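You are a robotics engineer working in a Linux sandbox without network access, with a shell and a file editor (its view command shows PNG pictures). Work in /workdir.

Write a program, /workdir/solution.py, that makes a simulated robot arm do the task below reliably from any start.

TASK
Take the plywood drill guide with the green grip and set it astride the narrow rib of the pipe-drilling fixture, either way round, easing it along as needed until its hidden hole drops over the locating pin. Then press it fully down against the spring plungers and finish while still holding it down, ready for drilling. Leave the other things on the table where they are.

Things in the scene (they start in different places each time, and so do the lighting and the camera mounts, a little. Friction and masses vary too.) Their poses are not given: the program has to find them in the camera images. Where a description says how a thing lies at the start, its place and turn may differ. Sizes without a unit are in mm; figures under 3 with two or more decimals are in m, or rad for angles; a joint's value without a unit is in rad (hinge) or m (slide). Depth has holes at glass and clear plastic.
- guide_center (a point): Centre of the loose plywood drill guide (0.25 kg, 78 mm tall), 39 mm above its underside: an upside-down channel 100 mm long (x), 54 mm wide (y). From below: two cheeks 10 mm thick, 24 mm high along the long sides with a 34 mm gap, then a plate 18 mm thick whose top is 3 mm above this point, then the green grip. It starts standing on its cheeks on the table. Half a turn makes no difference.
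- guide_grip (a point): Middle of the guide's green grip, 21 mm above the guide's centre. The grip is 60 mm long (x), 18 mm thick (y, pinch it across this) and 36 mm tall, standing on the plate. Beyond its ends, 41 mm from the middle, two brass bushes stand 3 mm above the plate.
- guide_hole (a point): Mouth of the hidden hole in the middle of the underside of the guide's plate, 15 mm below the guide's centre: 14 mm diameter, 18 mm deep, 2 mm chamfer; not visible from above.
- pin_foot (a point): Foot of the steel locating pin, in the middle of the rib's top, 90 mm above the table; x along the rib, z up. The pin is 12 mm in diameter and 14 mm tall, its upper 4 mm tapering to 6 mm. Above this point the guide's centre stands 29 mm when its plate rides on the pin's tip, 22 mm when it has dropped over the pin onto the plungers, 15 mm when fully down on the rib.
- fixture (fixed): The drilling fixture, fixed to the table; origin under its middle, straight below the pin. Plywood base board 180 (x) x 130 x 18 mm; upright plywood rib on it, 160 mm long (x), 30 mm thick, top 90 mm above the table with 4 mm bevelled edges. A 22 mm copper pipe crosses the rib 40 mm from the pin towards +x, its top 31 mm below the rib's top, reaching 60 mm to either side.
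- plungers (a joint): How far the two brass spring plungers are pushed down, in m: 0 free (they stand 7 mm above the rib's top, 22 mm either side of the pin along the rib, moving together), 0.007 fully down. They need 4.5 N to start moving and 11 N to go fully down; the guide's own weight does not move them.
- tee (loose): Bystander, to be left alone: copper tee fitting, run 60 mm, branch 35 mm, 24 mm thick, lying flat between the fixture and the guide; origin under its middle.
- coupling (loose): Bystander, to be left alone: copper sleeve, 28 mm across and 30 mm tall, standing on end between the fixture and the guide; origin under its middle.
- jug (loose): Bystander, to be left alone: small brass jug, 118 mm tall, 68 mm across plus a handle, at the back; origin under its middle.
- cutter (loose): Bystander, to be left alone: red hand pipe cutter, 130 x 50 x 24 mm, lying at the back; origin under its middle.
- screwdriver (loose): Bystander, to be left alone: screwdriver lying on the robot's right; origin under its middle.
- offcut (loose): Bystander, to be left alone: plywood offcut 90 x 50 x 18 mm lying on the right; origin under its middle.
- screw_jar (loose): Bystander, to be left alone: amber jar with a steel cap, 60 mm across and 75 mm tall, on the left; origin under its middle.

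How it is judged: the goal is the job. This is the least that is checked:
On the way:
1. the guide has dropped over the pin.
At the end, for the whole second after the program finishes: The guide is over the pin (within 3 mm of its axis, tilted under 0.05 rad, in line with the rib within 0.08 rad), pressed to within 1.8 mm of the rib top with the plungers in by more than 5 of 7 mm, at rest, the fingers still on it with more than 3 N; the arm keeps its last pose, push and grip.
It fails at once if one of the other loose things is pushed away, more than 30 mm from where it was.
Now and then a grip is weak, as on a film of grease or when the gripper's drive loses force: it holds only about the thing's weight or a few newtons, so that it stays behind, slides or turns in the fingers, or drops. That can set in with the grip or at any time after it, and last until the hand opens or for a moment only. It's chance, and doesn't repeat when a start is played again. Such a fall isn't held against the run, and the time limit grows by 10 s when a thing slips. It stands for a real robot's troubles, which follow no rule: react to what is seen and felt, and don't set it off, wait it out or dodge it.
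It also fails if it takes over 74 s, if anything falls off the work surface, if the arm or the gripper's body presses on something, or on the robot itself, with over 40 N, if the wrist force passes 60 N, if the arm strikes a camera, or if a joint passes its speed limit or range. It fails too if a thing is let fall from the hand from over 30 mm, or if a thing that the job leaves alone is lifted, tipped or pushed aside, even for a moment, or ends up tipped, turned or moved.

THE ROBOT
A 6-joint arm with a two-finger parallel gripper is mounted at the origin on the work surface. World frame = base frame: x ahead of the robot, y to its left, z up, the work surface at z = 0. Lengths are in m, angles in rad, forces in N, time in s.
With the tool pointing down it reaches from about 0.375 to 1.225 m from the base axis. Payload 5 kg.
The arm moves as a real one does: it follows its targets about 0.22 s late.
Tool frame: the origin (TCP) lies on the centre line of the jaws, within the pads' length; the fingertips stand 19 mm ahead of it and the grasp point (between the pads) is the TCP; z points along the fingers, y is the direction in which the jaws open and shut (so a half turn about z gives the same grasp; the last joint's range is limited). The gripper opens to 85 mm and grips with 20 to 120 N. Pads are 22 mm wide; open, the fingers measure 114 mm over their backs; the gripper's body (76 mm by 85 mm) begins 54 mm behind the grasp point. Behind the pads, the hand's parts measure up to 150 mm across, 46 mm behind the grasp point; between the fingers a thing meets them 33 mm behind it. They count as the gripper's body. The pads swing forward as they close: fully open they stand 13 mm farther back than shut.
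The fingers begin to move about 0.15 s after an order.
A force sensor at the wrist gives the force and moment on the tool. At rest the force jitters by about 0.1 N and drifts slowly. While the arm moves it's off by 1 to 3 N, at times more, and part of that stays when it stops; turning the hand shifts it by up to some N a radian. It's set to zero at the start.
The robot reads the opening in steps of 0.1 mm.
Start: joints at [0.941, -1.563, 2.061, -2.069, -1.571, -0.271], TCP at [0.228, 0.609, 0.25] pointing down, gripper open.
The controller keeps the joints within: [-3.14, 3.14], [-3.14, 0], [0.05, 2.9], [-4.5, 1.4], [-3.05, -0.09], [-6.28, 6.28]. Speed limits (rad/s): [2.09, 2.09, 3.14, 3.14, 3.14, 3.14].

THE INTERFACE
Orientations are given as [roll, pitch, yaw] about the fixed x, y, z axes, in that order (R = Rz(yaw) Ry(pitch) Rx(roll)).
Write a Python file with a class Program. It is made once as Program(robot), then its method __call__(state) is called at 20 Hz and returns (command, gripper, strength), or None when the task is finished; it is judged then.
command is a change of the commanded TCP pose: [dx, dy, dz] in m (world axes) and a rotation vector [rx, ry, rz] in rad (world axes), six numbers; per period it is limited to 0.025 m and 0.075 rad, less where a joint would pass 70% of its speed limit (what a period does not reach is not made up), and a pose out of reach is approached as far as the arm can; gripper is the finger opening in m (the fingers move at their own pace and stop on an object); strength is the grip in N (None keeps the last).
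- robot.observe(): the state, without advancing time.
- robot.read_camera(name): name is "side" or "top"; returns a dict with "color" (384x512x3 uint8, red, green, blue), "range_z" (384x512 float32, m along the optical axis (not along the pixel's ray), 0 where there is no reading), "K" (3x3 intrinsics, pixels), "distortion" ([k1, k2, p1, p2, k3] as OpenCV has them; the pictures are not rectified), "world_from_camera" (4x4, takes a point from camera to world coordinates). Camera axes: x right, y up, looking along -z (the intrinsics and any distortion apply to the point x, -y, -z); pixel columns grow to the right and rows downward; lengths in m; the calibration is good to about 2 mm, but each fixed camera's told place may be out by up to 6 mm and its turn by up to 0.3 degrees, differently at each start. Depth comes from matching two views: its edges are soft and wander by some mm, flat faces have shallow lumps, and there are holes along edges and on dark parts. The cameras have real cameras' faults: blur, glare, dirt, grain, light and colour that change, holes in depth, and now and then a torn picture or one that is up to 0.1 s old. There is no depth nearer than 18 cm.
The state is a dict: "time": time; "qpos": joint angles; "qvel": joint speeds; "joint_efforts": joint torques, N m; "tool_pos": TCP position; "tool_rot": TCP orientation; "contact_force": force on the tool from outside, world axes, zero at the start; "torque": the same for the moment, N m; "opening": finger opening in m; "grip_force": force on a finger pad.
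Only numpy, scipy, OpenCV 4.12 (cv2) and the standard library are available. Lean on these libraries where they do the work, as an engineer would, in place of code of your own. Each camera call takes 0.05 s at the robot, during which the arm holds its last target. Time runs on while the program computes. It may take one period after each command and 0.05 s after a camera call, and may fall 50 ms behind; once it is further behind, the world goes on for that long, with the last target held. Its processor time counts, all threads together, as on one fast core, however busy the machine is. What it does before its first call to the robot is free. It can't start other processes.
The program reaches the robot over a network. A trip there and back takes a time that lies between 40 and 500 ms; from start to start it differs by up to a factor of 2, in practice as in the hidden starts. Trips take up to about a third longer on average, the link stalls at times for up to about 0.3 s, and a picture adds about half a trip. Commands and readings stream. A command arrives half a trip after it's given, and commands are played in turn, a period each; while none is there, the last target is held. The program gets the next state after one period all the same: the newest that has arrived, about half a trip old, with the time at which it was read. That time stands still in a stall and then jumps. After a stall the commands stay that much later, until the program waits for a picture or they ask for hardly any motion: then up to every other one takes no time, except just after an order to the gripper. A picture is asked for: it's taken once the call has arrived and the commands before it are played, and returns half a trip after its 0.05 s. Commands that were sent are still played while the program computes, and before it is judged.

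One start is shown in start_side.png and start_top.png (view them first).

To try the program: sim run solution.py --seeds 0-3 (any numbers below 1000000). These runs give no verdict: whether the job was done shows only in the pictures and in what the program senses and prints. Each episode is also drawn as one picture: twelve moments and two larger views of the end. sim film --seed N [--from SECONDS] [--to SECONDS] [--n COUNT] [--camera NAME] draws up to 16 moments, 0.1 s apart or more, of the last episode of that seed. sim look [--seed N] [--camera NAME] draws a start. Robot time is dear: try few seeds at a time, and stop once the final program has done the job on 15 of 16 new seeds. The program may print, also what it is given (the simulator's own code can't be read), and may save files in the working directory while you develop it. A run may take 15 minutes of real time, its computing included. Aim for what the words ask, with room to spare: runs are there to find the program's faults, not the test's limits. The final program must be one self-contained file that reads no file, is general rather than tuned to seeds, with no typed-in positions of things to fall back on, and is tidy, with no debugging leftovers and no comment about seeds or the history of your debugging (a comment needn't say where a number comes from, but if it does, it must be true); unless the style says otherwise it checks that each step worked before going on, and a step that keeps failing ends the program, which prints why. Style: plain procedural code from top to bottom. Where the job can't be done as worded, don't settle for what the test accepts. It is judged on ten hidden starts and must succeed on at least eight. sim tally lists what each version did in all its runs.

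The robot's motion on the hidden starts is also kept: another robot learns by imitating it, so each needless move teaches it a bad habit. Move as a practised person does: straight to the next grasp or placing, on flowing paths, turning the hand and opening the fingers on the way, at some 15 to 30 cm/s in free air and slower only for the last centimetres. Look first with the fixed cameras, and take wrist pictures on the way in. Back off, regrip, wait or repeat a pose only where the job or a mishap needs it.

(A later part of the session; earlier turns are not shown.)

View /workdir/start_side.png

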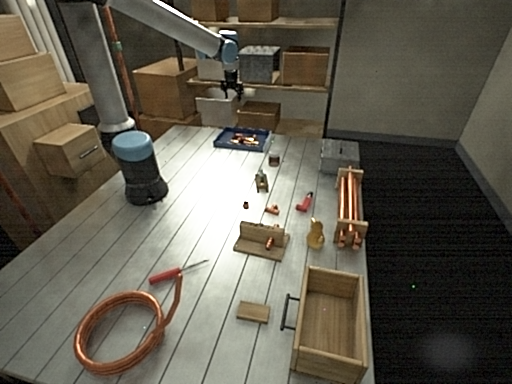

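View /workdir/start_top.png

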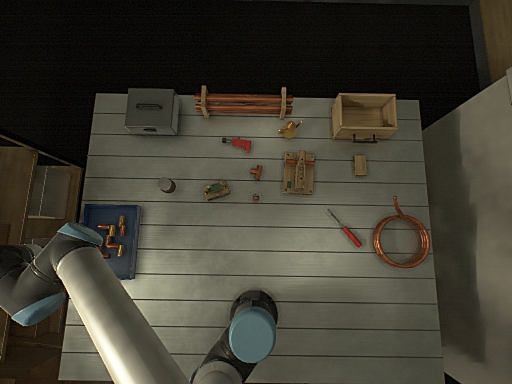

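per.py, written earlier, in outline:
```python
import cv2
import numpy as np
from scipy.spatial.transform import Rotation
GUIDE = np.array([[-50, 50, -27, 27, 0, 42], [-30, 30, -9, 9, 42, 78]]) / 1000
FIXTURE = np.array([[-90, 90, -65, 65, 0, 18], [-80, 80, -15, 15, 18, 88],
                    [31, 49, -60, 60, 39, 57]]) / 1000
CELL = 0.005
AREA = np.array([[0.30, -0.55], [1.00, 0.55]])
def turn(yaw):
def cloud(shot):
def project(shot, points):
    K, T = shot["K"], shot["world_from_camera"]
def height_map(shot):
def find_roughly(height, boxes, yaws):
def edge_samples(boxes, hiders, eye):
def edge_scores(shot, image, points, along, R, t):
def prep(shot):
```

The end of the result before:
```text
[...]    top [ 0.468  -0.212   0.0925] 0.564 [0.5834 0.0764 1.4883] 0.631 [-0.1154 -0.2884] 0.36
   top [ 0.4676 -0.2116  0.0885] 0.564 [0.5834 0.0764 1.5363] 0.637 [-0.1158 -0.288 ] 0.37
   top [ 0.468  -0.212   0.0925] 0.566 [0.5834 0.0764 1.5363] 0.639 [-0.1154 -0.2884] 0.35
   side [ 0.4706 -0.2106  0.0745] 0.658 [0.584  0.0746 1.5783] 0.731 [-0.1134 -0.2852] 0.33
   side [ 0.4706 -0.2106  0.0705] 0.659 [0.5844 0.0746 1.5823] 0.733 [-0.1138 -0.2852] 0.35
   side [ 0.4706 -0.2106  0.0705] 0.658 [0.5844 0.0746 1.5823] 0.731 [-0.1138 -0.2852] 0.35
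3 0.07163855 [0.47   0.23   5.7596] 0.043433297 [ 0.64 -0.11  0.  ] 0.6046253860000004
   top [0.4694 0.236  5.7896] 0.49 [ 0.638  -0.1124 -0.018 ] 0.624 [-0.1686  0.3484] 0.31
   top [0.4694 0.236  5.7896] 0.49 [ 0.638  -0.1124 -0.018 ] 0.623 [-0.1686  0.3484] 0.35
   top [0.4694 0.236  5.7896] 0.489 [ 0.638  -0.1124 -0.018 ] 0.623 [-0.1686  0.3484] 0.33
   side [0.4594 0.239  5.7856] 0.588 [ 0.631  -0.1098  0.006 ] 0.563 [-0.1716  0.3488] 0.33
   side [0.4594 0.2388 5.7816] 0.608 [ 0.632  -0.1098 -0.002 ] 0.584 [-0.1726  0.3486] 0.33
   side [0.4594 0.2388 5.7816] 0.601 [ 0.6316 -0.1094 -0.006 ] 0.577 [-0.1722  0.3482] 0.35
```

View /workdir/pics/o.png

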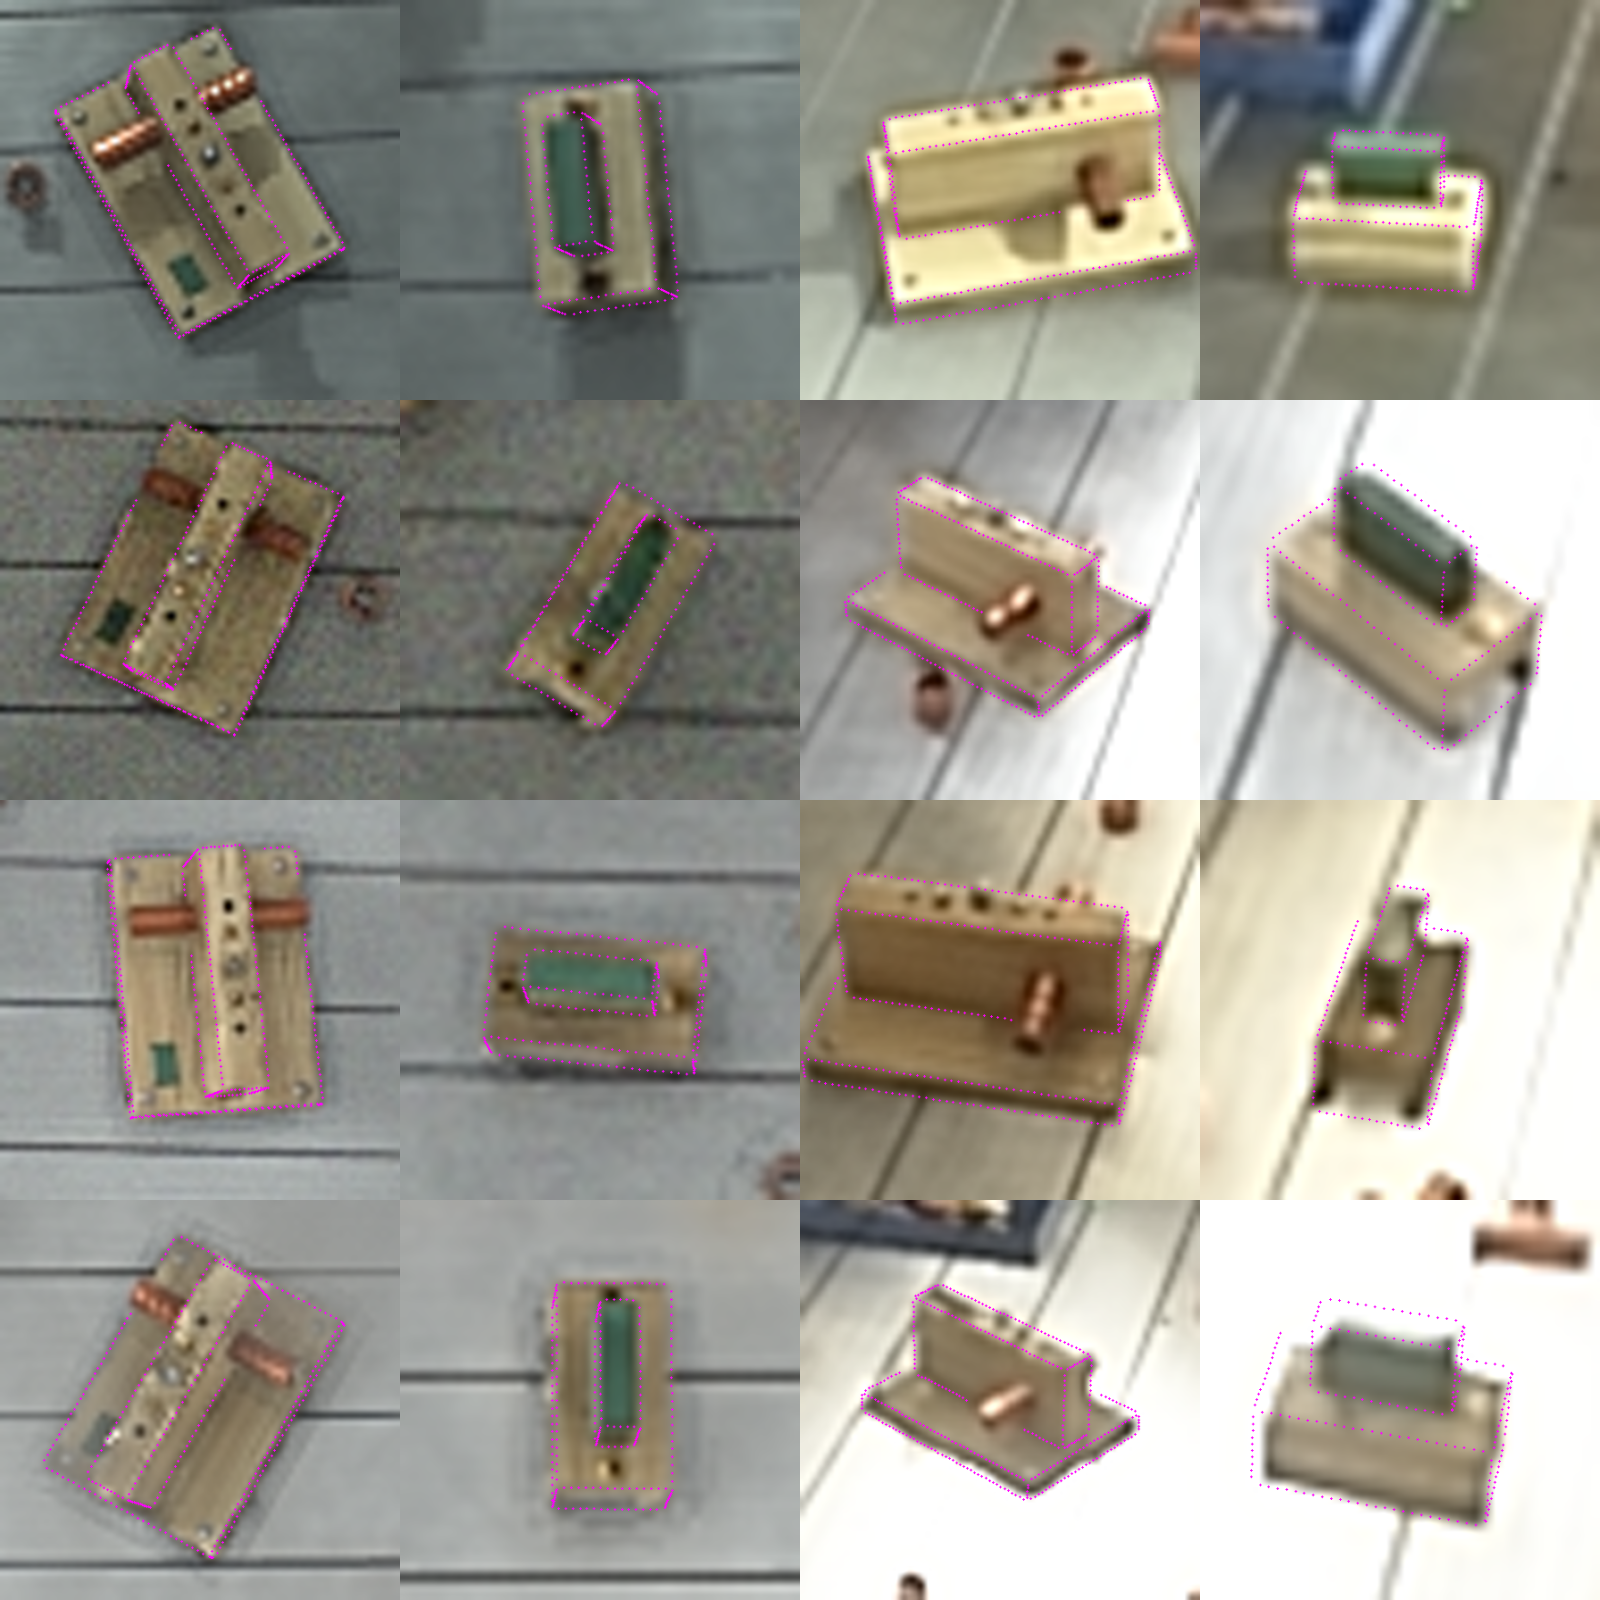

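```bash
cd /workdir; cat per.py > exp1.py; cat >> exp1.py <<'E'

import pickle, os
from types import SimpleNamespace
def wrap(a): return (a+np.pi/2)%np.pi-np.pi/2
def goto(arm,goal,T):
    a=arm.cmd.copy();n=int(T*20)
    for i in range(1,n+1):
        s=i/n; s=s*s*(3-2*s)
        yield a+(np.array(goal)-a)*s
def hold(arm,T):
    for i in range(int(T*20)): yield arm.cmd
def task(arm):
    r=arm.robot;L=arm.shots
    def shot(tag):
        for n in ('top','side'): L.append((tag,n,r.read_camera(n),r.observe()))
    shot('start')
    h=height_map(L[0][2]);cf,F=find_roughly(h,FIXTURE,np.radians(np.arange(0,360,10)));cg,G=find_roughly(h,GUIDE,np.radians(np.arange(0,180,10)))
    F=refine(L[0][2],FIXTURE[:2],FIXTURE,F)[0];G=refine(L[0][2],GUIDE,GUIDE,G)[0]
    F2=refine(L[1][2],FIXTURE[:2],FIXTURE,F)[0];G2=refine(L[1][2],GUIDE,GUIDE,G)[0]
    print(F,F2,G,G2)
    F=.65*F+.35*F2;G=.65*G+.35*G2
    yaw=arm.cmd[3]+wrap(G[2]-arm.cmd[3]);arm.gap=0.06
    yield from goto(arm,[*G[:2],0.15,yaw],3)
    yield from goto(arm,[*G[:2],0.065,yaw],1)
    yield from hold(arm,.3)
    arm.gap=0
    yield from hold(arm,1.2)
    shot('grip')
    yield from goto(arm,[*G[:2],0.19,yaw],1)
    yaw=yaw+wrap(F[2]-yaw)
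    yield from goto(arm,[*F[:2],0.185,yaw],2)
    yield from hold(arm,.4)
    shot('hover')
    yield from goto(arm,[*F[:2],0.16,yaw],1)
    yield from hold(arm,.7)
    f0=arm.state['contact_force']
    while arm.cmd[2]>0.122 and np.linalg.norm(arm.state['contact_force']-f0)<22:
        yield arm.cmd-[0,0,0.0002,0]
    yield from hold(arm,1.5)
    shot('end')
class Program:
    def __init__(s,robot):
        st=robot.observe()
        s.arm=SimpleNamespace(robot=robot,state=st,cmd=np.r_[st['tool_pos'],st['tool_rot'][2]],gap=0.085,shots=[])
        s.g=task(s.arm);s.log=[]
    def __call__(s,st):
        a=s.arm;a.state=st
        t=next(s.g,None)
        if t is None:
            name=f"data/e1_{a.shots[0][2]['world_from_camera'][0,3]:.5f}.pkl";print(name)
            pickle.dump((a.shots,s.log),open(name,'wb'));return None
        d=t-a.cmd;a.cmd=np.array(t);s.log.append((a.cmd,st))
        return np.r_[d[:3],0,0,d[3]],a.gap,50
E
sim run exp1.py --seeds 1-3
```

```text
seed 1: ran (19.37 s, 0.48 s of it while the program computed)
  peaks (forces smoothed over 0.04 s; joint_speed as a share of its limit): {'wrist_N': 21.4, 'joint_speed': 0.33}
  printed:
    [ 0.5164     -0.134       0.44559878] [ 0.5234     -0.1488      0.44959878] [0.4814     0.326      0.10653293] [0.4888     0.312      0.09853293]
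    data/e1_0.28472.pkl
seed 2: ran (18.96 s, 0.45 s of it while the program computed)
  peaks (forces smoothed over 0.04 s; joint_speed as a share of its limit): {'wrist_N': 33.76, 'joint_speed': 0.53}
  printed:
    [0.45       0.0854     5.87411946] [0.447      0.0854     5.88211946] [ 0.6084     -0.2184      2.60999388] [ 0.6028     -0.2142      2.58799388]
    data/e1_0.29615.pkl
seed 3: ran (19.81 s, 0.45 s of it while the program computed)
  peaks (forces smoothed over 0.04 s; joint_speed as a share of its limit): {'wrist_N': 33.35, 'joint_speed': 0.29}
  printed:
    [ 0.468      -0.212       0.09253293] [ 0.4706     -0.2106      0.07453293] [0.5834    0.0764    1.4882634] [0.584     0.0746    1.5782634]
    data/e1_0.30918.pkl
seed 1 drawn, picture: /workdir/pics/film_7_1.png
seed 2 drawn, picture: /workdir/pics/film_7_2.png
seed 3 drawn, picture: /workdir/pics/film_7_3.png
3 run
```

View /workdir/pics/film_7_1.png

```bash
cd /workdir; cat > a1.py <<'E'
from per import *
import pickle,glob
np.set_printoptions(precision=2,suppress=True,linewidth=200)
rows=[]
for f in sorted(glob.glob('data/e1_*')):
    shots,log=pickle.load(open(f,'rb'));row=[]
    for tag,n,c,st in shots[2:6]:
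        m=np.round(project(c,st['tool_pos']-[0,0,.03])).astype(int)-40
        row.append(cv2.resize(c['color'][m[1]:m[1]+80,m[0]:m[0]+80,::-1],None,fx=5,fy=5,interpolation=cv2.INTER_CUBIC))
    rows.append(np.hstack(row))
    print(f)
    for i,(c,s) in enumerate(log):
        if (i>180 and i%4==0) or (i<=180 and i%8==0) or 85<i<100: print(i,round(s['time'],2),c[:3]*1000,(s['tool_pos']-c[:3])*1000,s['contact_force'],s['torque'],round(s['opening']*1000,1),round(s['grip_force'],1))
cv2.imwrite('pics/o.png',np.vstack(rows))
E
python3 a1.py
```

View /workdir/pics/o.png

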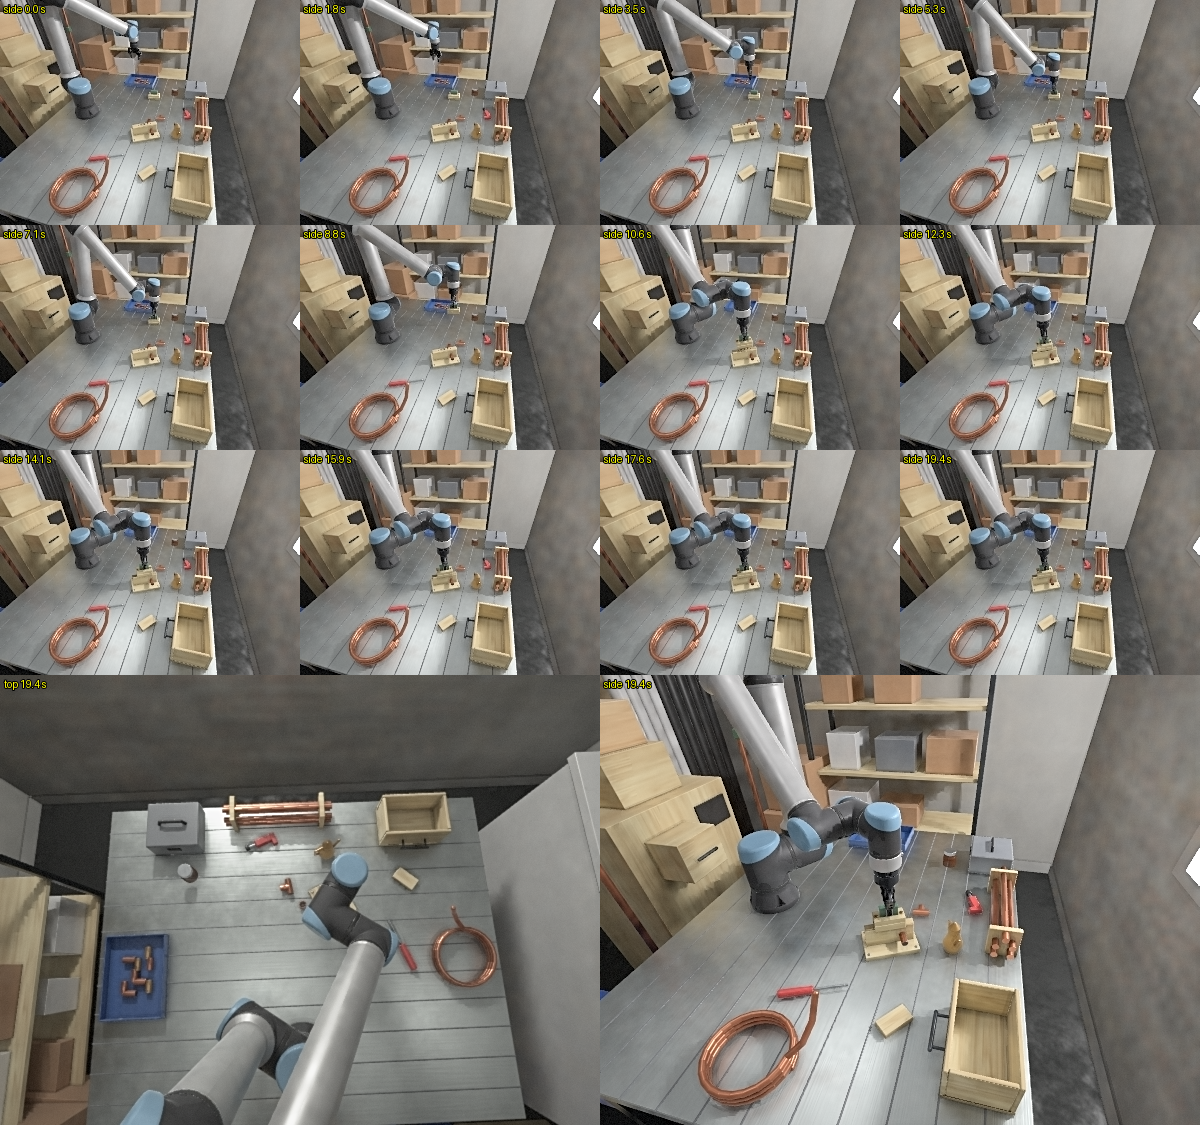

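```text
data/e1_0.28472.pkl
0 0.0 [228.47 608.39 250.26] [-0.21  0.24  0.08] [0. 0. 0.] [0.01 0.01 0.  ] 85.4 0.0
8 1.38 [243.79 591.16 244.24] [-14.99  16.86   5.9 ] [0.14 0.46 0.31] [ 0.03  0.04 -0.  ] 74.4 0.0
16 1.79 [278.21 552.46 230.74] [-35.88  40.49  14.18] [-1.7   1.12  0.65] [ 0.04  0.02 -0.01] 60.0 0.0
24 2.19 [324.45 500.47 212.6 ] [-49.48  56.01  19.55] [ 0.42  1.75 -0.75] [0.01 0.03 0.01] 60.0 0.0
32 2.59 [375.24 443.37 192.67] [-55.97  63.54  22.14] [-1.43  0.85  0.16] [0.   0.01 0.  ] 60.0 0.0
40 2.99 [423.3  389.34 173.81] [-53.78  61.13  21.25] [-3.98 -1.07 -0.35] [ 0.  0. -0.] 60.0 0.0
48 3.38 [461.36 346.55 158.88] [-45.33  51.56  17.88] [-3.91 -1.41 -0.91] [-0.03 -0.    0.01] 60.0 0.0
56 3.79 [482.14 323.18 150.73] [-25.04  28.49   9.87] [-2.93 -0.37  0.04] [-0.02  0.01 -0.01] 60.0 0.0
64 4.16 [483.99 321.1  136.72] [-5.18  5.92 15.32] [-4.09 -0.53  0.48] [-0.04  0.   -0.  ] 60.0 0.0
72 4.59 [483.99 321.1   88.95] [ 0.08  0.17 50.13] [-4.47 -0.98  1.09] [-0.01  0.01 -0.03] 60.0 0.0
80 5.0 [483.99 321.1   65.  ] [ 0.21  0.06 28.95] [-5.39 -1.14  0.8 ] [-0.    0.02 -0.03] 60.0 0.0
86 5.3 [483.99 321.1   65.  ] [-0.06 -0.07  4.11] [-4.83 -0.87 -0.18] [-0.    0.02 -0.02] 60.0 0.0
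87 5.35 [483.99 321.1   65.  ] [-0.1  -0.04  2.54] [-4.83 -0.92 -0.24] [-0.02  0.01 -0.03] 60.0 0.0
88 5.39 [483.99 321.1   65.  ] [-0.07 -0.05  1.7 ] [-5.05 -0.46 -0.64] [-0.01  0.02 -0.03] 60.0 0.0
89 5.43 [483.99 321.1   65.  ] [-0.09 -0.04  1.09] [-4.41 -0.51 -0.3 ] [-0.01  0.02 -0.03] 60.0 0.0
90 5.49 [483.99 321.1   65.  ] [-0.04 -0.04  0.64] [-4.44 -0.43 -0.11] [-0.01  0.02 -0.02] 60.0 0.0
91 5.55 [483.99 321.1   65.  ] [-0.03 -0.03  0.34] [-4.59 -0.49  0.25] [-0.    0.03 -0.01] 60.0 0.0
92 5.6 [483.99 321.1   65.  ] [-0.02 -0.01  0.2 ] [-4.78 -0.3   0.05] [-0.02  0.04 -0.02] 60.0 0.0
93 5.64 [483.99 321.1   65.  ] [-0.02 -0.    0.14] [-4.49 -0.32 -0.18] [ 0.    0.02 -0.02] 58.6 0.0
94 5.66 [483.99 321.1   65.  ] [-0.03 -0.    0.11] [-4.83 -0.37  0.11] [-0.01  0.02 -0.01] 56.5 0.0
95 5.74 [483.99 321.1   65.  ] [-0.   -0.01  0.08] [-4.81 -0.28  0.03] [ 0.01  0.03 -0.02] 44.3 0.0
96 5.79 [483.99 321.1   65.  ] [-0.03  0.    0.03] [-4.79 -0.5  -0.09] [-0.    0.02 -0.03] 36.8 0.0
97 5.85 [483.99 321.1   65.  ] [-0.01 -0.01  0.02] [-4.67 -0.3   0.09] [ 0.01  0.02 -0.02] 28.0 0.0
98 5.9 [483.99 321.1   65.  ] [ 0.02 -0.02  0.05] [-4.28 -2.35  0.88] [-0.41 -0.06 -0.03] 20.5 0.4
99 5.94 [483.99 321.1   65.  ] [0.19 0.05 0.2 ] [-4.3   0.05 -1.29] [ 0.06 -0.04 -0.02] 17.3 49.6
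104 6.17 [483.99 321.1   65.  ] [0.18 0.03 0.16] [-4.87 -0.47  2.45] [-0.    0.04 -0.03] 17.3 50.2
112 7.18 [483.99 321.1   72.59] [ 0.2   0.04 -7.43] [-4.91 -0.68  2.42] [-0.01  0.03 -0.02] 17.3 50.2
120 7.58 [483.99 321.1  136.84] [ -0.32  -0.12 -64.13] [-5.1  -0.57 -3.38] [-0.01  0.01 -0.01] 17.3 49.5
128 7.97 [483.99 321.1  189.09] [  0.24   0.07 -59.54] [-3.9   0.5  -2.07] [-0.    0.02 -0.02] 17.3 49.5
136 8.38 [486.82 283.75 189.59] [-2.65 37.29 -4.96] [-4.93 -0.5  -0.9 ] [ 0.02  0.03 -0.02] 17.3 49.5
144 8.79 [495.02 175.46 188.42] [ -8.49 112.37   0.91] [-3.76  0.12 -3.1 ] [ 0.13  0.06 -0.02] 17.3 49.5
152 9.18 [505.31  39.57 186.94] [-10.39 149.27   1.59] [-4.17  0.38 -1.7 ] [ 0.06  0.01 -0.03] 17.3 49.5
160 9.58 [514.35 -79.76 185.65] [ -8.93 135.81   1.34] [-4.09  1.17  0.06] [-0.04  0.01 -0.01] 17.3 49.5
168 9.98 [ 518.79 -138.33  185.01] [-4.59 72.79  0.66] [-2.89 -0.31 -3.2 ] [-0.12  0.01  0.  ] 17.3 49.5
176 10.39 [ 518.85 -139.18  185.  ] [-0.42  6.59 -0.07] [-2.97 -1.68 -2.42] [-0.14  0.   -0.  ] 17.3 49.5
184 11.37 [ 518.85 -139.18  177.96] [-0.14  0.08  6.84] [-2.99 -0.64 -2.36] [-0.01  0.03  0.  ] 17.3 49.5
188 11.57 [ 518.85 -139.18  170.63] [-0.1   0.07 12.76] [-3.27 -0.95 -2.55] [0.01 0.01 0.  ] 17.3 49.5
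192 11.75 [ 518.85 -139.18  163.91] [-0.12  0.07 15.23] [-3.01 -1.04 -2.01] [ 0.01  0.01 -0.01] 17.3 49.5
196 11.95 [ 518.85 -139.18  160.18] [-0.1   0.07 12.26] [-2.87 -1.16 -1.8 ] [ 0.    0.01 -0.02] 17.3 49.5
200 12.17 [ 518.85 -139.18  160.  ] [-0.15  0.07  5.2 ] [-3.23 -0.48 -2.76] [-0.01  0.01 -0.01] 17.3 49.5
204 12.35 [ 518.85 -139.18  160.  ] [-0.16  0.09  1.24] [-2.79 -1.02 -2.56] [-0.01  0.03  0.01] 17.3 49.5
208 12.56 [ 518.85 -139.18  160.  ] [-0.16  0.11 -0.  ] [-3.01 -0.82 -2.21] [-0.01  0.01  0.  ] 17.3 49.5
212 12.75 [ 518.85 -139.18  159.8 ] [-0.14  0.09  0.05] [-3.35 -0.89 -2.2 ] [-0.01  0.   -0.01] 17.3 49.5
216 12.96 [ 518.85 -139.18  159.  ] [-0.14  0.1   0.82] [-3.21 -0.84 -2.07] [ 0.    0.02 -0.  ] 17.3 49.5
220 13.15 [ 518.85 -139.18  158.2 ] [-0.14  0.11  1.47] [-3.4  -0.72 -2.02] [ 0.01  0.01 -0.  ] 17.3 49.5
224 13.34 [ 518.85 -139.18  157.4 ] [-0.15  0.08  1.63] [-3.02 -0.6  -2.16] [-0.   -0.01 -0.01] 17.3 49.5
228 13.56 [ 518.85 -139.18  156.6 ] [-0.17  0.08  1.58] [-3.18 -0.78 -1.94] [-0.01  0.01 -0.01] 17.3 49.5
232 13.74 [ 518.85 -139.18  155.8 ] [-0.14  0.08  1.7 ] [-2.86 -0.97 -2.05] [0.01 0.02 0.01] 17.3 49.5
236 13.97 [ 518.85 -139.18  155.  ] [-0.14  0.09  1.6 ] [-3.37 -0.74 -2.51] [-0.03  0.02  0.  ] 17.3 49.5
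240 14.15 [ 518.85 -139.18  154.2 ] [-0.15  0.1   1.65] [-2.87 -0.77 -2.27] [-0.01  0.01 -0.01] 17.3 49.5
244 14.36 [ 518.85 -139.18  153.4 ] [-0.13  0.08  1.62] [-3.43 -0.8  -2.1 ] [-0.01  0.02  0.01] 17.3 49.5
248 14.56 [ 518.85 -139.18  152.6 ] [-0.14  0.1   1.61] [-3.22 -0.67 -2.04] [-0.05 -0.03 -0.01] 17.3 49.6
252 14.75 [ 518.85 -139.18  151.8 ] [ 0.   -0.05  1.83] [-2.68 -2.08 -0.1 ] [-0.39 -0.16 -0.05] 17.3 49.9
256 14.96 [ 518.85 -139.18  151.  ] [ 0.24 -0.28  2.08] [-2.55 -3.06  2.07] [-0.79 -0.34 -0.07] 17.3 50.2
260 15.12 [ 518.85 -139.18  150.2 ] [ 0.41 -0.41  2.4 ] [-2.38 -4.02  4.4 ] [-1.1  -0.45 -0.08] 17.3 50.4
264 15.36 [ 518.85 -139.18  149.4 ] [ 0.65 -0.65  2.58] [-1.91 -5.25  7.12] [-1.57 -0.57 -0.1 ] 17.3 50.8
268 15.53 [ 518.85 -139.18  148.6 ] [ 0.85 -0.85  2.94] [-1.72 -6.    9.19] [-1.91 -0.68 -0.09] 17.3 51.1
272 15.75 [ 518.85 -139.18  147.8 ] [ 1.08 -1.04  3.13] [-1.53 -7.03 11.6 ] [-2.35 -0.83 -0.1 ] 17.3 51.4
276 15.95 [ 518.85 -139.18  147.4 ] [ 1.29 -1.24  3.09] [-5.89 -5.19 22.38] [-1.73  0.45 -0.14] 17.3 53.0
280 16.15 [ 518.85 -139.18  147.4 ] [ 1.1  -1.25  1.85] [  3.27 -13.02   2.04] [-4.17 -2.17 -0.25] 17.3 50.7
284 16.36 [ 518.85 -139.18  147.4 ] [ 1.06 -1.3   1.29] [  2.87 -13.36   1.93] [-4.24 -2.1  -0.27] 17.3 50.7
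288 16.55 [ 518.85 -139.18  147.4 ] [ 1.07 -1.31  1.21] [  2.25 -12.99   2.58] [-4.2  -2.   -0.26] 17.3 50.7
292 16.76 [ 518.85 -139.18  147.4 ] [ 1.06 -1.28  1.2 ] [  2.57 -13.32   2.46] [-4.22 -2.01 -0.28] 17.3 50.7
296 16.95 [ 518.85 -139.18  147.4 ] [ 1.04 -1.3   1.2 ] [  2.34 -13.42   2.62] [-4.22 -2.   -0.26] 17.3 50.7
300 17.14 [ 518.85 -139.18  147.4 ] [ 1.06 -1.28  1.2 ] [  2.58 -13.35   2.49] [-4.2  -2.   -0.27] 17.3 50.7
304 17.35 [ 518.85 -139.18  147.4 ] [ 1.08 -1.3   1.22] [  2.52 -13.17   2.37] [-4.22 -1.98 -0.26] 17.3 50.7
data/e1_0.29615.pkl
0 0.0 [228.55 607.94 250.25] [-0.31  0.68  0.08] [0. 0. 0.] [-0.  0.  0.] 85.4 0.0
8 1.36 [251.21 558.47 244.23] [-21.82  47.7    5.85] [-0.83  0.18 -1.  ] [ 0.08  0.04 -0.01] 72.1 0.0
16 1.76 [302.12 447.35 230.73] [-51.09 112.72  13.9 ] [ 0.82 -1.09 -0.32] [0.11 0.02 0.01] 60.0 0.0
24 2.15 [370.5  298.08 212.59] [-70.58 157.72  19.63] [-0.48  0.47 -0.82] [0.06 0.04 0.  ] 60.0 0.0
32 2.55 [445.61 134.13 192.66] [-77.76 175.8   21.66] [-1.61  0.24  1.51] [0.01 0.   0.01] 60.0 0.0
40 2.95 [516.68 -21.01 173.81] [-74.26 169.3   20.53] [-0.3   0.36  0.71] [-0.02  0.    0.01] 60.0 0.0
48 3.35 [ 572.97 -143.86  158.88] [-60.3  137.2   17.04] [ 1.39 -0.41  1.56] [-0.06 -0.02  0.02] 60.0 0.0
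56 3.75 [ 603.7  -210.94  150.73] [-35.31  79.79  10.15] [-0.54  1.8   0.97] [-0.07 -0.04  0.01] 60.0 0.0
64 4.16 [ 606.44 -216.93  136.72] [-5.16 11.84 14.89] [-2.12  1.84  0.58] [-0.11 -0.04  0.03] 60.0 0.0
72 4.53 [ 606.44 -216.93   88.95] [ 0.03  0.24 50.85] [-1.56  2.11  0.91] [-0.01 -0.02  0.03] 60.0 0.0
80 4.96 [ 606.44 -216.93   65.  ] [ 0.14 -0.08 28.02] [-1.27  1.66 -1.26] [-0.02 -0.01  0.01] 60.0 0.0
86 5.25 [ 606.44 -216.93   65.  ] [ 0.05 -0.02  7.65] [ 0.01  2.34 -0.  ] [-0.02 -0.02  0.02] 60.0 0.0
87 5.31 [ 606.44 -216.93   65.  ] [-0.01 -0.    4.78] [-0.69  2.53 -1.38] [-0.02 -0.01  0.02] 60.0 0.0
88 5.36 [ 606.44 -216.93   65.  ] [-0.06  0.04  3.02] [-0.45  2.2  -0.55] [-0.01 -0.    0.02] 60.0 0.0
89 5.4 [ 606.44 -216.93   65.  ] [-0.04  0.02  2.06] [-0.79  2.52 -0.22] [-0.03 -0.01  0.02] 60.0 0.0
90 5.44 [ 606.44 -216.93   65.  ] [-0.06  0.05  1.35] [-0.74  2.21  0.21] [-0.03 -0.01  0.03] 60.0 0.0
91 5.51 [ 606.44 -216.93   65.  ] [-0.04  0.04  0.7 ] [-1.09  1.93  0.16] [-0.02 -0.01  0.04] 60.0 0.0
92 5.55 [ 606.44 -216.93   65.  ] [-0.02  0.02  0.47] [-0.67  1.85 -0.  ] [-0.01 -0.01  0.04] 60.0 0.0
93 5.61 [ 606.44 -216.93   65.  ] [0.01 0.   0.29] [-0.48  1.92 -0.06] [-0.03 -0.01  0.03] 55.3 0.0
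94 5.66 [ 606.44 -216.93   65.  ] [ 0.   -0.01  0.18] [-0.46  1.97  0.06] [-0.01 -0.    0.01] 48.0 0.0
95 5.68 [ 606.44 -216.93   65.  ] [0.   0.01 0.15] [-0.42  1.71 -0.02] [-0.01 -0.01  0.02] 44.3 0.0
96 5.72 [ 606.44 -216.93   65.  ] [ 0.02 -0.    0.11] [-0.38  1.94  0.2 ] [-0.03 -0.02  0.03] 38.1 0.0
97 5.81 [ 606.44 -216.93   65.  ] [ 0.01 -0.05  0.07] [-1.6   0.65  1.04] [-0.29  0.24  0.03] 25.5 0.4
98 5.84 [ 606.44 -216.93   65.  ] [ 0.07 -0.12  0.13] [-1.45  0.36  1.73] [-0.4   0.25  0.05] 20.5 0.7
99 5.89 [ 606.44 -216.93   65.  ] [ 0.24 -0.17  0.3 ] [-0.16  1.39  2.48] [-0.09 -0.14  0.02] 17.3 50.5
104 6.16 [ 606.44 -216.93   65.  ] [ 0.22 -0.13  0.22] [-0.67  1.95  3.21] [-0.04  0.    0.03] 17.3 50.5
112 7.05 [ 606.44 -216.93   72.59] [ 0.19 -0.09 -7.37] [-0.63  1.57  3.22] [-0.03  0.04  0.03] 17.3 50.5
120 7.45 [ 606.44 -216.93  136.84] [ -0.3    0.18 -66.03] [-0.27  1.42 -3.19] [-0.03 -0.01  0.02] 17.3 49.9
128 7.86 [ 606.44 -216.93  189.09] [  0.16  -0.07 -61.01] [-2.32  1.18 -2.33] [-0.02 -0.04  0.02] 17.3 49.9
136 8.28 [ 593.66 -192.39  189.59] [ 12.91 -24.47  -5.06] [-0.84  1.84 -1.79] [-0.07 -0.03  0.02] 17.3 49.9
144 8.68 [ 556.61 -121.27  188.42] [ 38.48 -73.8    0.96] [ 0.52  1.93 -1.97] [-0.12 -0.07  0.01] 17.3 49.9
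152 9.07 [510.11 -32.01 186.94] [ 50.52 -96.16   1.65] [-0.88  0.43 -2.68] [-0.07 -0.06  0.01] 17.3 49.8
160 9.47 [469.28  46.37 185.65] [ 46.89 -88.61   1.62] [ 0.68  2.39 -2.66] [-0.01 -0.01  0.02] 17.3 49.8
168 9.88 [449.24  84.84 185.01] [ 24.72 -46.59   0.76] [-1.8   3.97 -2.66] [0.2  0.11 0.03] 17.3 49.8
176 10.28 [448.95  85.4  185.  ] [ 3.22 -6.23 -0.07] [-0.69  2.26 -2.55] [0.07 0.04 0.03] 17.3 49.7
184 11.23 [448.95  85.4  177.96] [-0.13  0.05  6.82] [-0.75  2.02 -2.51] [-0.03 -0.02  0.03] 17.3 49.7
188 11.42 [448.95  85.4  170.63] [-0.11  0.03 12.63] [-0.17  2.14 -2.06] [-0.02 -0.03  0.03] 17.3 49.7
192 11.63 [448.95  85.4  163.91] [-0.11  0.03 13.94] [-0.78  2.36 -2.78] [-0.03 -0.03  0.02] 17.3 49.7
196 11.82 [448.95  85.4  160.18] [-0.14  0.03 11.37] [-0.33  1.7  -1.91] [-0.02 -0.05  0.  ] 17.3 49.7
200 12.03 [448.95  85.4  160.  ] [-0.13  0.03  4.86] [-0.53  1.94 -2.41] [-0.02 -0.02  0.02] 17.3 49.7
204 12.23 [448.95  85.4  160.  ] [-0.2   0.04  0.93] [ 0.03  1.61 -2.41] [-0.02 -0.02  0.02] 17.3 49.7
208 12.43 [448.95  85.4  160.  ] [-0.15  0.04  0.01] [-0.48  2.35 -2.52] [-0.04 -0.02  0.03] 17.3 49.7
212 12.63 [448.95  85.4  159.8 ] [-0.15  0.04  0.08] [-0.46  1.77 -2.42] [-0.02 -0.03  0.02] 17.3 49.7
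216 12.83 [448.95  85.4  159.  ] [-0.15  0.03  0.84] [-0.53  2.15 -2.26] [-0.01 -0.02  0.03] 17.3 49.7
220 13.03 [448.95  85.4  158.2 ] [-0.13  0.03  1.43] [-0.43  2.   -2.47] [-0.02 -0.02  0.03] 17.3 49.7
224 13.22 [448.95  85.4  157.4 ] [-0.15  0.03  1.57] [-0.61  2.02 -2.41] [-0.03 -0.03  0.03] 17.3 49.7
228 13.41 [448.95  85.4  156.6 ] [-0.15  0.04  1.67] [-0.63  2.03 -2.57] [-0.02 -0.02  0.03] 17.3 49.7
232 13.62 [448.95  85.4  155.8 ] [-0.15  0.04  1.63] [-0.56  1.8  -2.08] [-0.01 -0.04  0.03] 17.3 49.7
236 13.82 [448.95  85.4  155.  ] [-0.16  0.03  1.62] [-0.49  1.85 -2.24] [-0.02 -0.02  0.04] 17.3 49.7
240 14.03 [448.95  85.4  154.2 ] [-0.16  0.05  1.56] [-0.47  1.8  -2.74] [-0.02 -0.04  0.01] 17.3 49.7
244 14.23 [448.95  85.4  153.4 ] [-0.14  0.04  1.57] [-0.67  2.11 -2.35] [-0.02 -0.03  0.01] 17.3 49.7
248 14.43 [448.95  85.4  152.6 ] [-0.17  0.03  1.56] [-0.59  1.93 -2.62] [-0.01 -0.03  0.03] 17.3 49.7
252 14.61 [448.95  85.4  151.8 ] [-0.14  0.04  1.68] [-0.49  2.24 -2.25] [-0.02 -0.01  0.03] 17.3 49.7
256 14.83 [448.95  85.4  151.  ] [-0.14  0.01  1.6 ] [-1.11  1.69 -1.14] [-0.22  0.08  0.  ] 17.3 49.9
260 15.03 [448.95  85.4  150.2 ] [ 0.03 -0.12  1.81] [-2.99 -0.16  3.45] [-0.86  0.66 -0.09] 17.3 50.5
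264 15.22 [448.95  85.4  149.4 ] [ 0.21 -0.29  2.06] [-5.21 -1.87  9.  ] [-1.65  1.41 -0.15] 17.3 51.2
268 15.43 [448.95  85.4  148.6 ] [ 0.46 -0.47  2.35] [-8.52 -3.6  17.08] [-2.42  2.47 -0.23] 17.3 52.2
272 15.62 [448.95  85.4  148.6 ] [ 0.73 -0.57  1.97] [-14.62  -2.71  29.87] [-2.42  4.34 -0.36] 17.3 54.1
276 15.83 [448.95  85.4  148.6 ] [ 0.05 -0.66  0.44] [ -4.13 -10.02   1.71] [-4.24  1.05 -0.35] 17.3 51.1
280 16.03 [448.95  85.4  148.6 ] [-0.07 -0.64  0.06] [-4.92 -9.71  2.5 ] [-4.12  1.29 -0.4 ] 17.3 51.2
284 16.23 [448.95  85.4  148.6 ] [-0.06 -0.66  0.05] [-4.8  -9.68  2.29] [-4.15  1.3  -0.37] 17.3 51.2
288 16.43 [448.95  85.4  148.6 ] [-0.06 -0.64  0.03] [-4.84 -9.88  2.28] [-4.14  1.28 -0.38] 17.3 51.2
292 16.62 [448.95  85.4  148.6 ] [-0.05 -0.66  0.06] [-5.01 -9.59  2.22] [-4.14  1.29 -0.39] 17.3 51.2
296 16.79 [448.95  85.4  148.6 ] [-0.08 -0.63  0.02] [-4.76 -9.75  2.2 ] [-4.16  1.3  -0.38] 17.3 51.2
data/e1_0.30918.pkl
0 0.0 [228.54 608.19 250.26] [-0.29  0.44  0.08] [0. 0. 0.] [-0.01  0.    0.01] 85.4 0.0
8 1.48 [249.83 576.26 244.25] [-21.3   31.99   6.04] [ 0.23  0.14 -0.05] [ 0.05  0.02 -0.01] 82.0 0.0
16 1.87 [297.66 504.54 230.74] [-55.28  83.13  15.66] [ 0.37 -0.7  -0.69] [-0.02 -0.01  0.01] 60.0 0.0
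24 2.29 [361.92 408.19 212.6 ] [-78.5  118.79  22.48] [1.28 0.37 0.33] [0.04 0.03 0.02] 60.0 0.0
32 2.7 [432.49 302.37 192.67] [-87.1  132.58  25.02] [ 0.92  0.88 -2.05] [0.02 0.01 0.01] 60.0 0.0
40 3.09 [499.27 202.23 173.81] [-85.75 131.06  24.65] [-4.32 -0.29 -0.71] [-0.01  0.01  0.02] 60.0 0.0
48 3.48 [552.16 122.93 158.88] [-71.79 109.83  20.59] [-0.66  0.92  0.73] [-0.02  0.   -0.01] 60.0 0.0
56 3.88 [581.03  79.63 150.73] [-44.3   67.8   12.73] [-0.73  0.56 -0.31] [-0.05 -0.02  0.  ] 60.0 0.0
64 4.26 [583.61  75.77 136.72] [-10.8   16.68  16.47] [ 0.61 -0.72 -0.34] [-0.05 -0.03  0.02] 60.0 0.0
72 4.7 [583.61  75.77  88.95] [-0.05  0.35 54.33] [0.04 0.48 1.21] [-0.01  0.    0.01] 60.0 0.0
80 5.07 [583.61  75.77  65.  ] [ 0.26 -0.04 40.84] [ 0.9  -0.72  0.08] [0.01 0.01 0.  ] 60.0 0.0
86 5.39 [583.61  75.77  65.  ] [ 0.02 -0.04  7.96] [-0.26  0.25 -0.09] [ 0.    0.01 -0.  ] 60.0 0.0
87 5.43 [583.61  75.77  65.  ] [-0.02 -0.02  5.59] [-0.2   0.34  0.02] [-0.01  0.02 -0.  ] 60.0 0.0
88 5.48 [583.61  75.77  65.  ] [-0.07 -0.01  3.53] [-0.5   0.17 -0.38] [-0. -0.  0.] 60.0 0.0
89 5.54 [583.61  75.77  65.  ] [-0.08 -0.    2.02] [ 0.14  0.08 -1.01] [-0.01 -0.02 -0.01] 60.0 0.0
90 5.58 [583.61  75.77  65.  ] [-0.06 -0.02  1.32] [-0.23  0.21 -0.28] [ 0.01 -0.    0.02] 60.0 0.0
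91 5.64 [583.61  75.77  65.  ] [-0.03 -0.01  0.74] [-0.18 -0.08 -0.21] [-0.01 -0.02 -0.01] 60.0 0.0
92 5.68 [583.61  75.77  65.  ] [-0.03 -0.01  0.48] [-0.41  0.24 -0.06] [-0.    0.01 -0.02] 60.0 0.0
93 5.72 [583.61  75.77  65.  ] [-0.02 -0.02  0.31] [-0.22 -0.17  0.31] [ 0.   -0.01  0.02] 60.0 0.0
94 5.75 [583.61  75.77  65.  ] [ 0.01 -0.02  0.27] [-0.16  0.35  0.07] [-0.02  0.01  0.01] 60.0 0.0
95 5.8 [583.61  75.77  65.  ] [-0.02 -0.    0.15] [-0.14  0.17 -0.37] [-0.01 -0.01  0.01] 55.3 0.0
96 5.88 [583.61  75.77  65.  ] [0.01 0.   0.07] [-0.25  0.5  -0.2 ] [ 0.    0.   -0.01] 43.1 0.0
97 5.93 [583.61  75.77  65.  ] [ 0.01 -0.01  0.03] [-0.02  0.39 -0.18] [0.01 0.01 0.01] 35.6 0.0
98 5.96 [583.61  75.77  65.  ] [ 0.02 -0.01  0.03] [-0.3   0.11 -0.05] [-0.01  0.   -0.01] 31.7 0.0
99 6.01 [583.61  75.77  65.  ] [ 0.01 -0.01  0.02] [-0.3   0.23 -0.26] [-0.01  0.01 -0.01] 24.2 0.0
104 6.3 [583.61  75.77  65.  ] [ 0.14 -0.04  0.12] [-0.47 -0.05  1.77] [-0.03  0.03  0.  ] 17.3 49.8
112 7.39 [583.61  75.77  72.59] [ 0.12 -0.04 -7.5 ] [-0.38  0.16  1.81] [-0.03  0.03  0.  ] 17.3 49.8
120 7.77 [583.61  75.77 136.84] [ -0.26   0.03 -70.55] [-0.4  -0.06 -3.28] [-0.02  0.02 -0.  ] 17.3 49.3
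128 8.22 [583.61  75.77 189.09] [  0.15  -0.05 -69.92] [-1.89 -0.01 -3.34] [-0.01  0.01  0.  ] 17.3 49.3
136 8.59 [574.3   52.46 189.59] [  9.58  23.26 -13.02] [ 0.04  0.17 -1.5 ] [-0.01  0.01  0.01] 17.3 49.3
144 8.98 [547.32 -15.13 188.42] [31.82 79.83  0.88] [ 1.93 -0.26 -2.86] [ 0.08 -0.02  0.  ] 17.3 49.3
152 9.39 [513.45 -99.95 186.94] [ 43.65 108.73   1.74] [-1.18 -0.65 -2.49] [ 0.04 -0.02  0.  ] 17.3 49.2
160 9.78 [ 483.72 -174.42  185.65] [ 41.98 103.81   1.68] [-0.64 -0.07 -1.95] [-0.01 -0.01  0.  ] 17.3 49.2
168 10.21 [ 469.12 -210.98  185.01] [22.82 56.14  0.81] [ 0.85 -1.21 -2.46] [-0.09  0.02 -0.  ] 17.3 49.2
176 10.61 [ 468.91 -211.51  185.  ] [ 3.11  7.78 -0.06] [-0.02 -2.94 -3.35] [-0.13  0.05 -0.02] 17.3 49.2
184 11.74 [ 468.91 -211.51  177.96] [-0.14  0.13  6.82] [ 0.38 -1.18 -2.71] [-0.03  0.02 -0.  ] 17.3 49.2
188 11.93 [ 468.91 -211.51  170.63] [-0.1   0.09 13.71] [ 0.92 -1.29 -2.7 ] [-0.02  0.01 -0.01] 17.3 49.2
192 12.15 [ 468.91 -211.51  163.91] [-0.08  0.11 16.64] [ 0.28 -1.51 -2.29] [-0.01  0.01 -0.01] 17.3 49.2
196 12.35 [ 468.91 -211.51  160.18] [-0.09  0.1  14.  ] [ 0.55 -1.23 -2.62] [-0.02  0.   -0.01] 17.3 49.2
200 12.55 [ 468.91 -211.51  160.  ] [-0.11  0.11  7.22] [ 0.28 -1.77 -2.57] [-0.02  0.01 -0.02] 17.3 49.2
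204 12.74 [ 468.91 -211.51  160.  ] [-0.13  0.13  2.15] [ 0.36 -1.26 -2.97] [-0.02  0.02 -0.01] 17.3 49.2
208 12.93 [ 468.91 -211.51  160.  ] [-0.15  0.14  0.18] [ 0.52 -1.09 -2.91] [-0.03  0.   -0.  ] 17.3 49.2
212 13.15 [ 468.91 -211.51  159.8 ] [-0.12  0.11  0.06] [ 0.35 -1.41 -2.82] [-0.02 -0.   -0.01] 17.3 49.2
216 13.32 [ 468.91 -211.51  159.  ] [-0.12  0.14  0.81] [ 0.3  -1.42 -2.56] [-0.02  0.01 -0.01] 17.3 49.2
220 13.55 [ 468.91 -211.51  158.2 ] [-0.12  0.11  1.52] [ 0.19 -1.37 -2.79] [-0.02  0.   -0.01] 17.3 49.2
224 13.75 [ 468.91 -211.51  157.4 ] [-0.11  0.12  1.7 ] [ 0.2  -1.63 -2.39] [-0.03 -0.01 -0.  ] 17.3 49.2
228 13.94 [ 468.91 -211.51  156.6 ] [-0.13  0.11  1.77] [ 0.07 -1.4  -2.71] [-0.02  0.01 -0.01] 17.3 49.2
232 14.15 [ 468.91 -211.51  155.8 ] [-0.11  0.1   1.76] [ 0.02 -1.4  -2.65] [ 0.01  0.   -0.01] 17.3 49.2
236 14.35 [ 468.91 -211.51  155.  ] [-0.11  0.11  1.76] [ 0.53 -1.65 -2.76] [-0.02  0.01 -0.  ] 17.3 49.2
240 14.55 [ 468.91 -211.51  154.2 ] [-0.12  0.11  1.73] [ 0.21 -1.45 -2.7 ] [-0.01 -0.   -0.02] 17.3 49.2
244 14.74 [ 468.91 -211.51  153.4 ] [-0.13  0.14  1.74] [-0.05 -1.04 -2.69] [-0.01 -0.01 -0.02] 17.3 49.2
248 14.93 [ 468.91 -211.51  152.6 ] [-0.14  0.11  1.79] [ 0.03 -1.47 -2.55] [-0.02  0.    0.01] 17.3 49.2
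252 14.93 [ 468.91 -211.51  151.8 ] [-0.14  0.11  2.59] [ 0.03 -1.47 -2.55] [-0.02  0.    0.01] 17.3 49.2
256 15.34 [ 468.91 -211.51  151.  ] [-0.12  0.12  2.1 ] [ 0.2  -1.44 -2.48] [-0.01  0.   -0.01] 17.3 49.2
260 15.53 [ 468.91 -211.51  150.2 ] [-0.12  0.1   2.5 ] [ 0.43 -1.64 -2.74] [ 0.    0.01 -0.02] 17.3 49.2
264 15.74 [ 468.91 -211.51  149.4 ] [-0.09  0.11  2.56] [0.56 0.01 0.08] [ 0.45  0.15 -0.05] 17.3 49.6
268 15.94 [ 468.91 -211.51  148.6 ] [0.09 0.11 2.82] [-0.84  3.5   7.88] [ 1.84  0.69 -0.13] 17.3 50.6
272 16.12 [ 468.91 -211.51  148.  ] [0.26 0.07 2.97] [-3.35  7.19 17.84] [ 3.27  1.51 -0.15] 17.3 52.0
276 16.3 [ 468.91 -211.51  148.  ] [ 0.5  -0.01  2.64] [-5.4  10.79 27.99] [ 4.64  2.26 -0.1 ] 17.3 53.6
280 16.55 [ 468.91 -211.51  148.  ] [-0.08  0.64  0.68] [ 1.13  5.96 -0.87] [ 2.48 -0.18 -0.33] 17.3 50.1
284 16.74 [ 468.91 -211.51  148.  ] [-0.23  0.65 -0.2 ] [ 0.43  5.78 -0.36] [ 2.47  0.07 -0.33] 17.3 50.2
288 16.95 [ 468.91 -211.51  148.  ] [-0.25  0.66 -0.43] [0.07 6.26 0.04] [ 2.51  0.11 -0.35] 17.3 50.2
292 17.12 [ 468.91 -211.51  148.  ] [-0.24  0.68 -0.45] [ 0.15  5.78 -0.16] [ 2.52  0.14 -0.33] 17.3 50.2
296 17.32 [ 468.91 -211.51  148.  ] [-0.25  0.7  -0.47] [ 0.31  6.26 -0.14] [ 2.53  0.14 -0.33] 17.3 50.2
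300 17.51 [ 468.91 -211.51  148.  ] [-0.26  0.69 -0.47] [ 0.13  6.03 -0.05] [ 2.53  0.15 -0.32] 17.3 50.2
```

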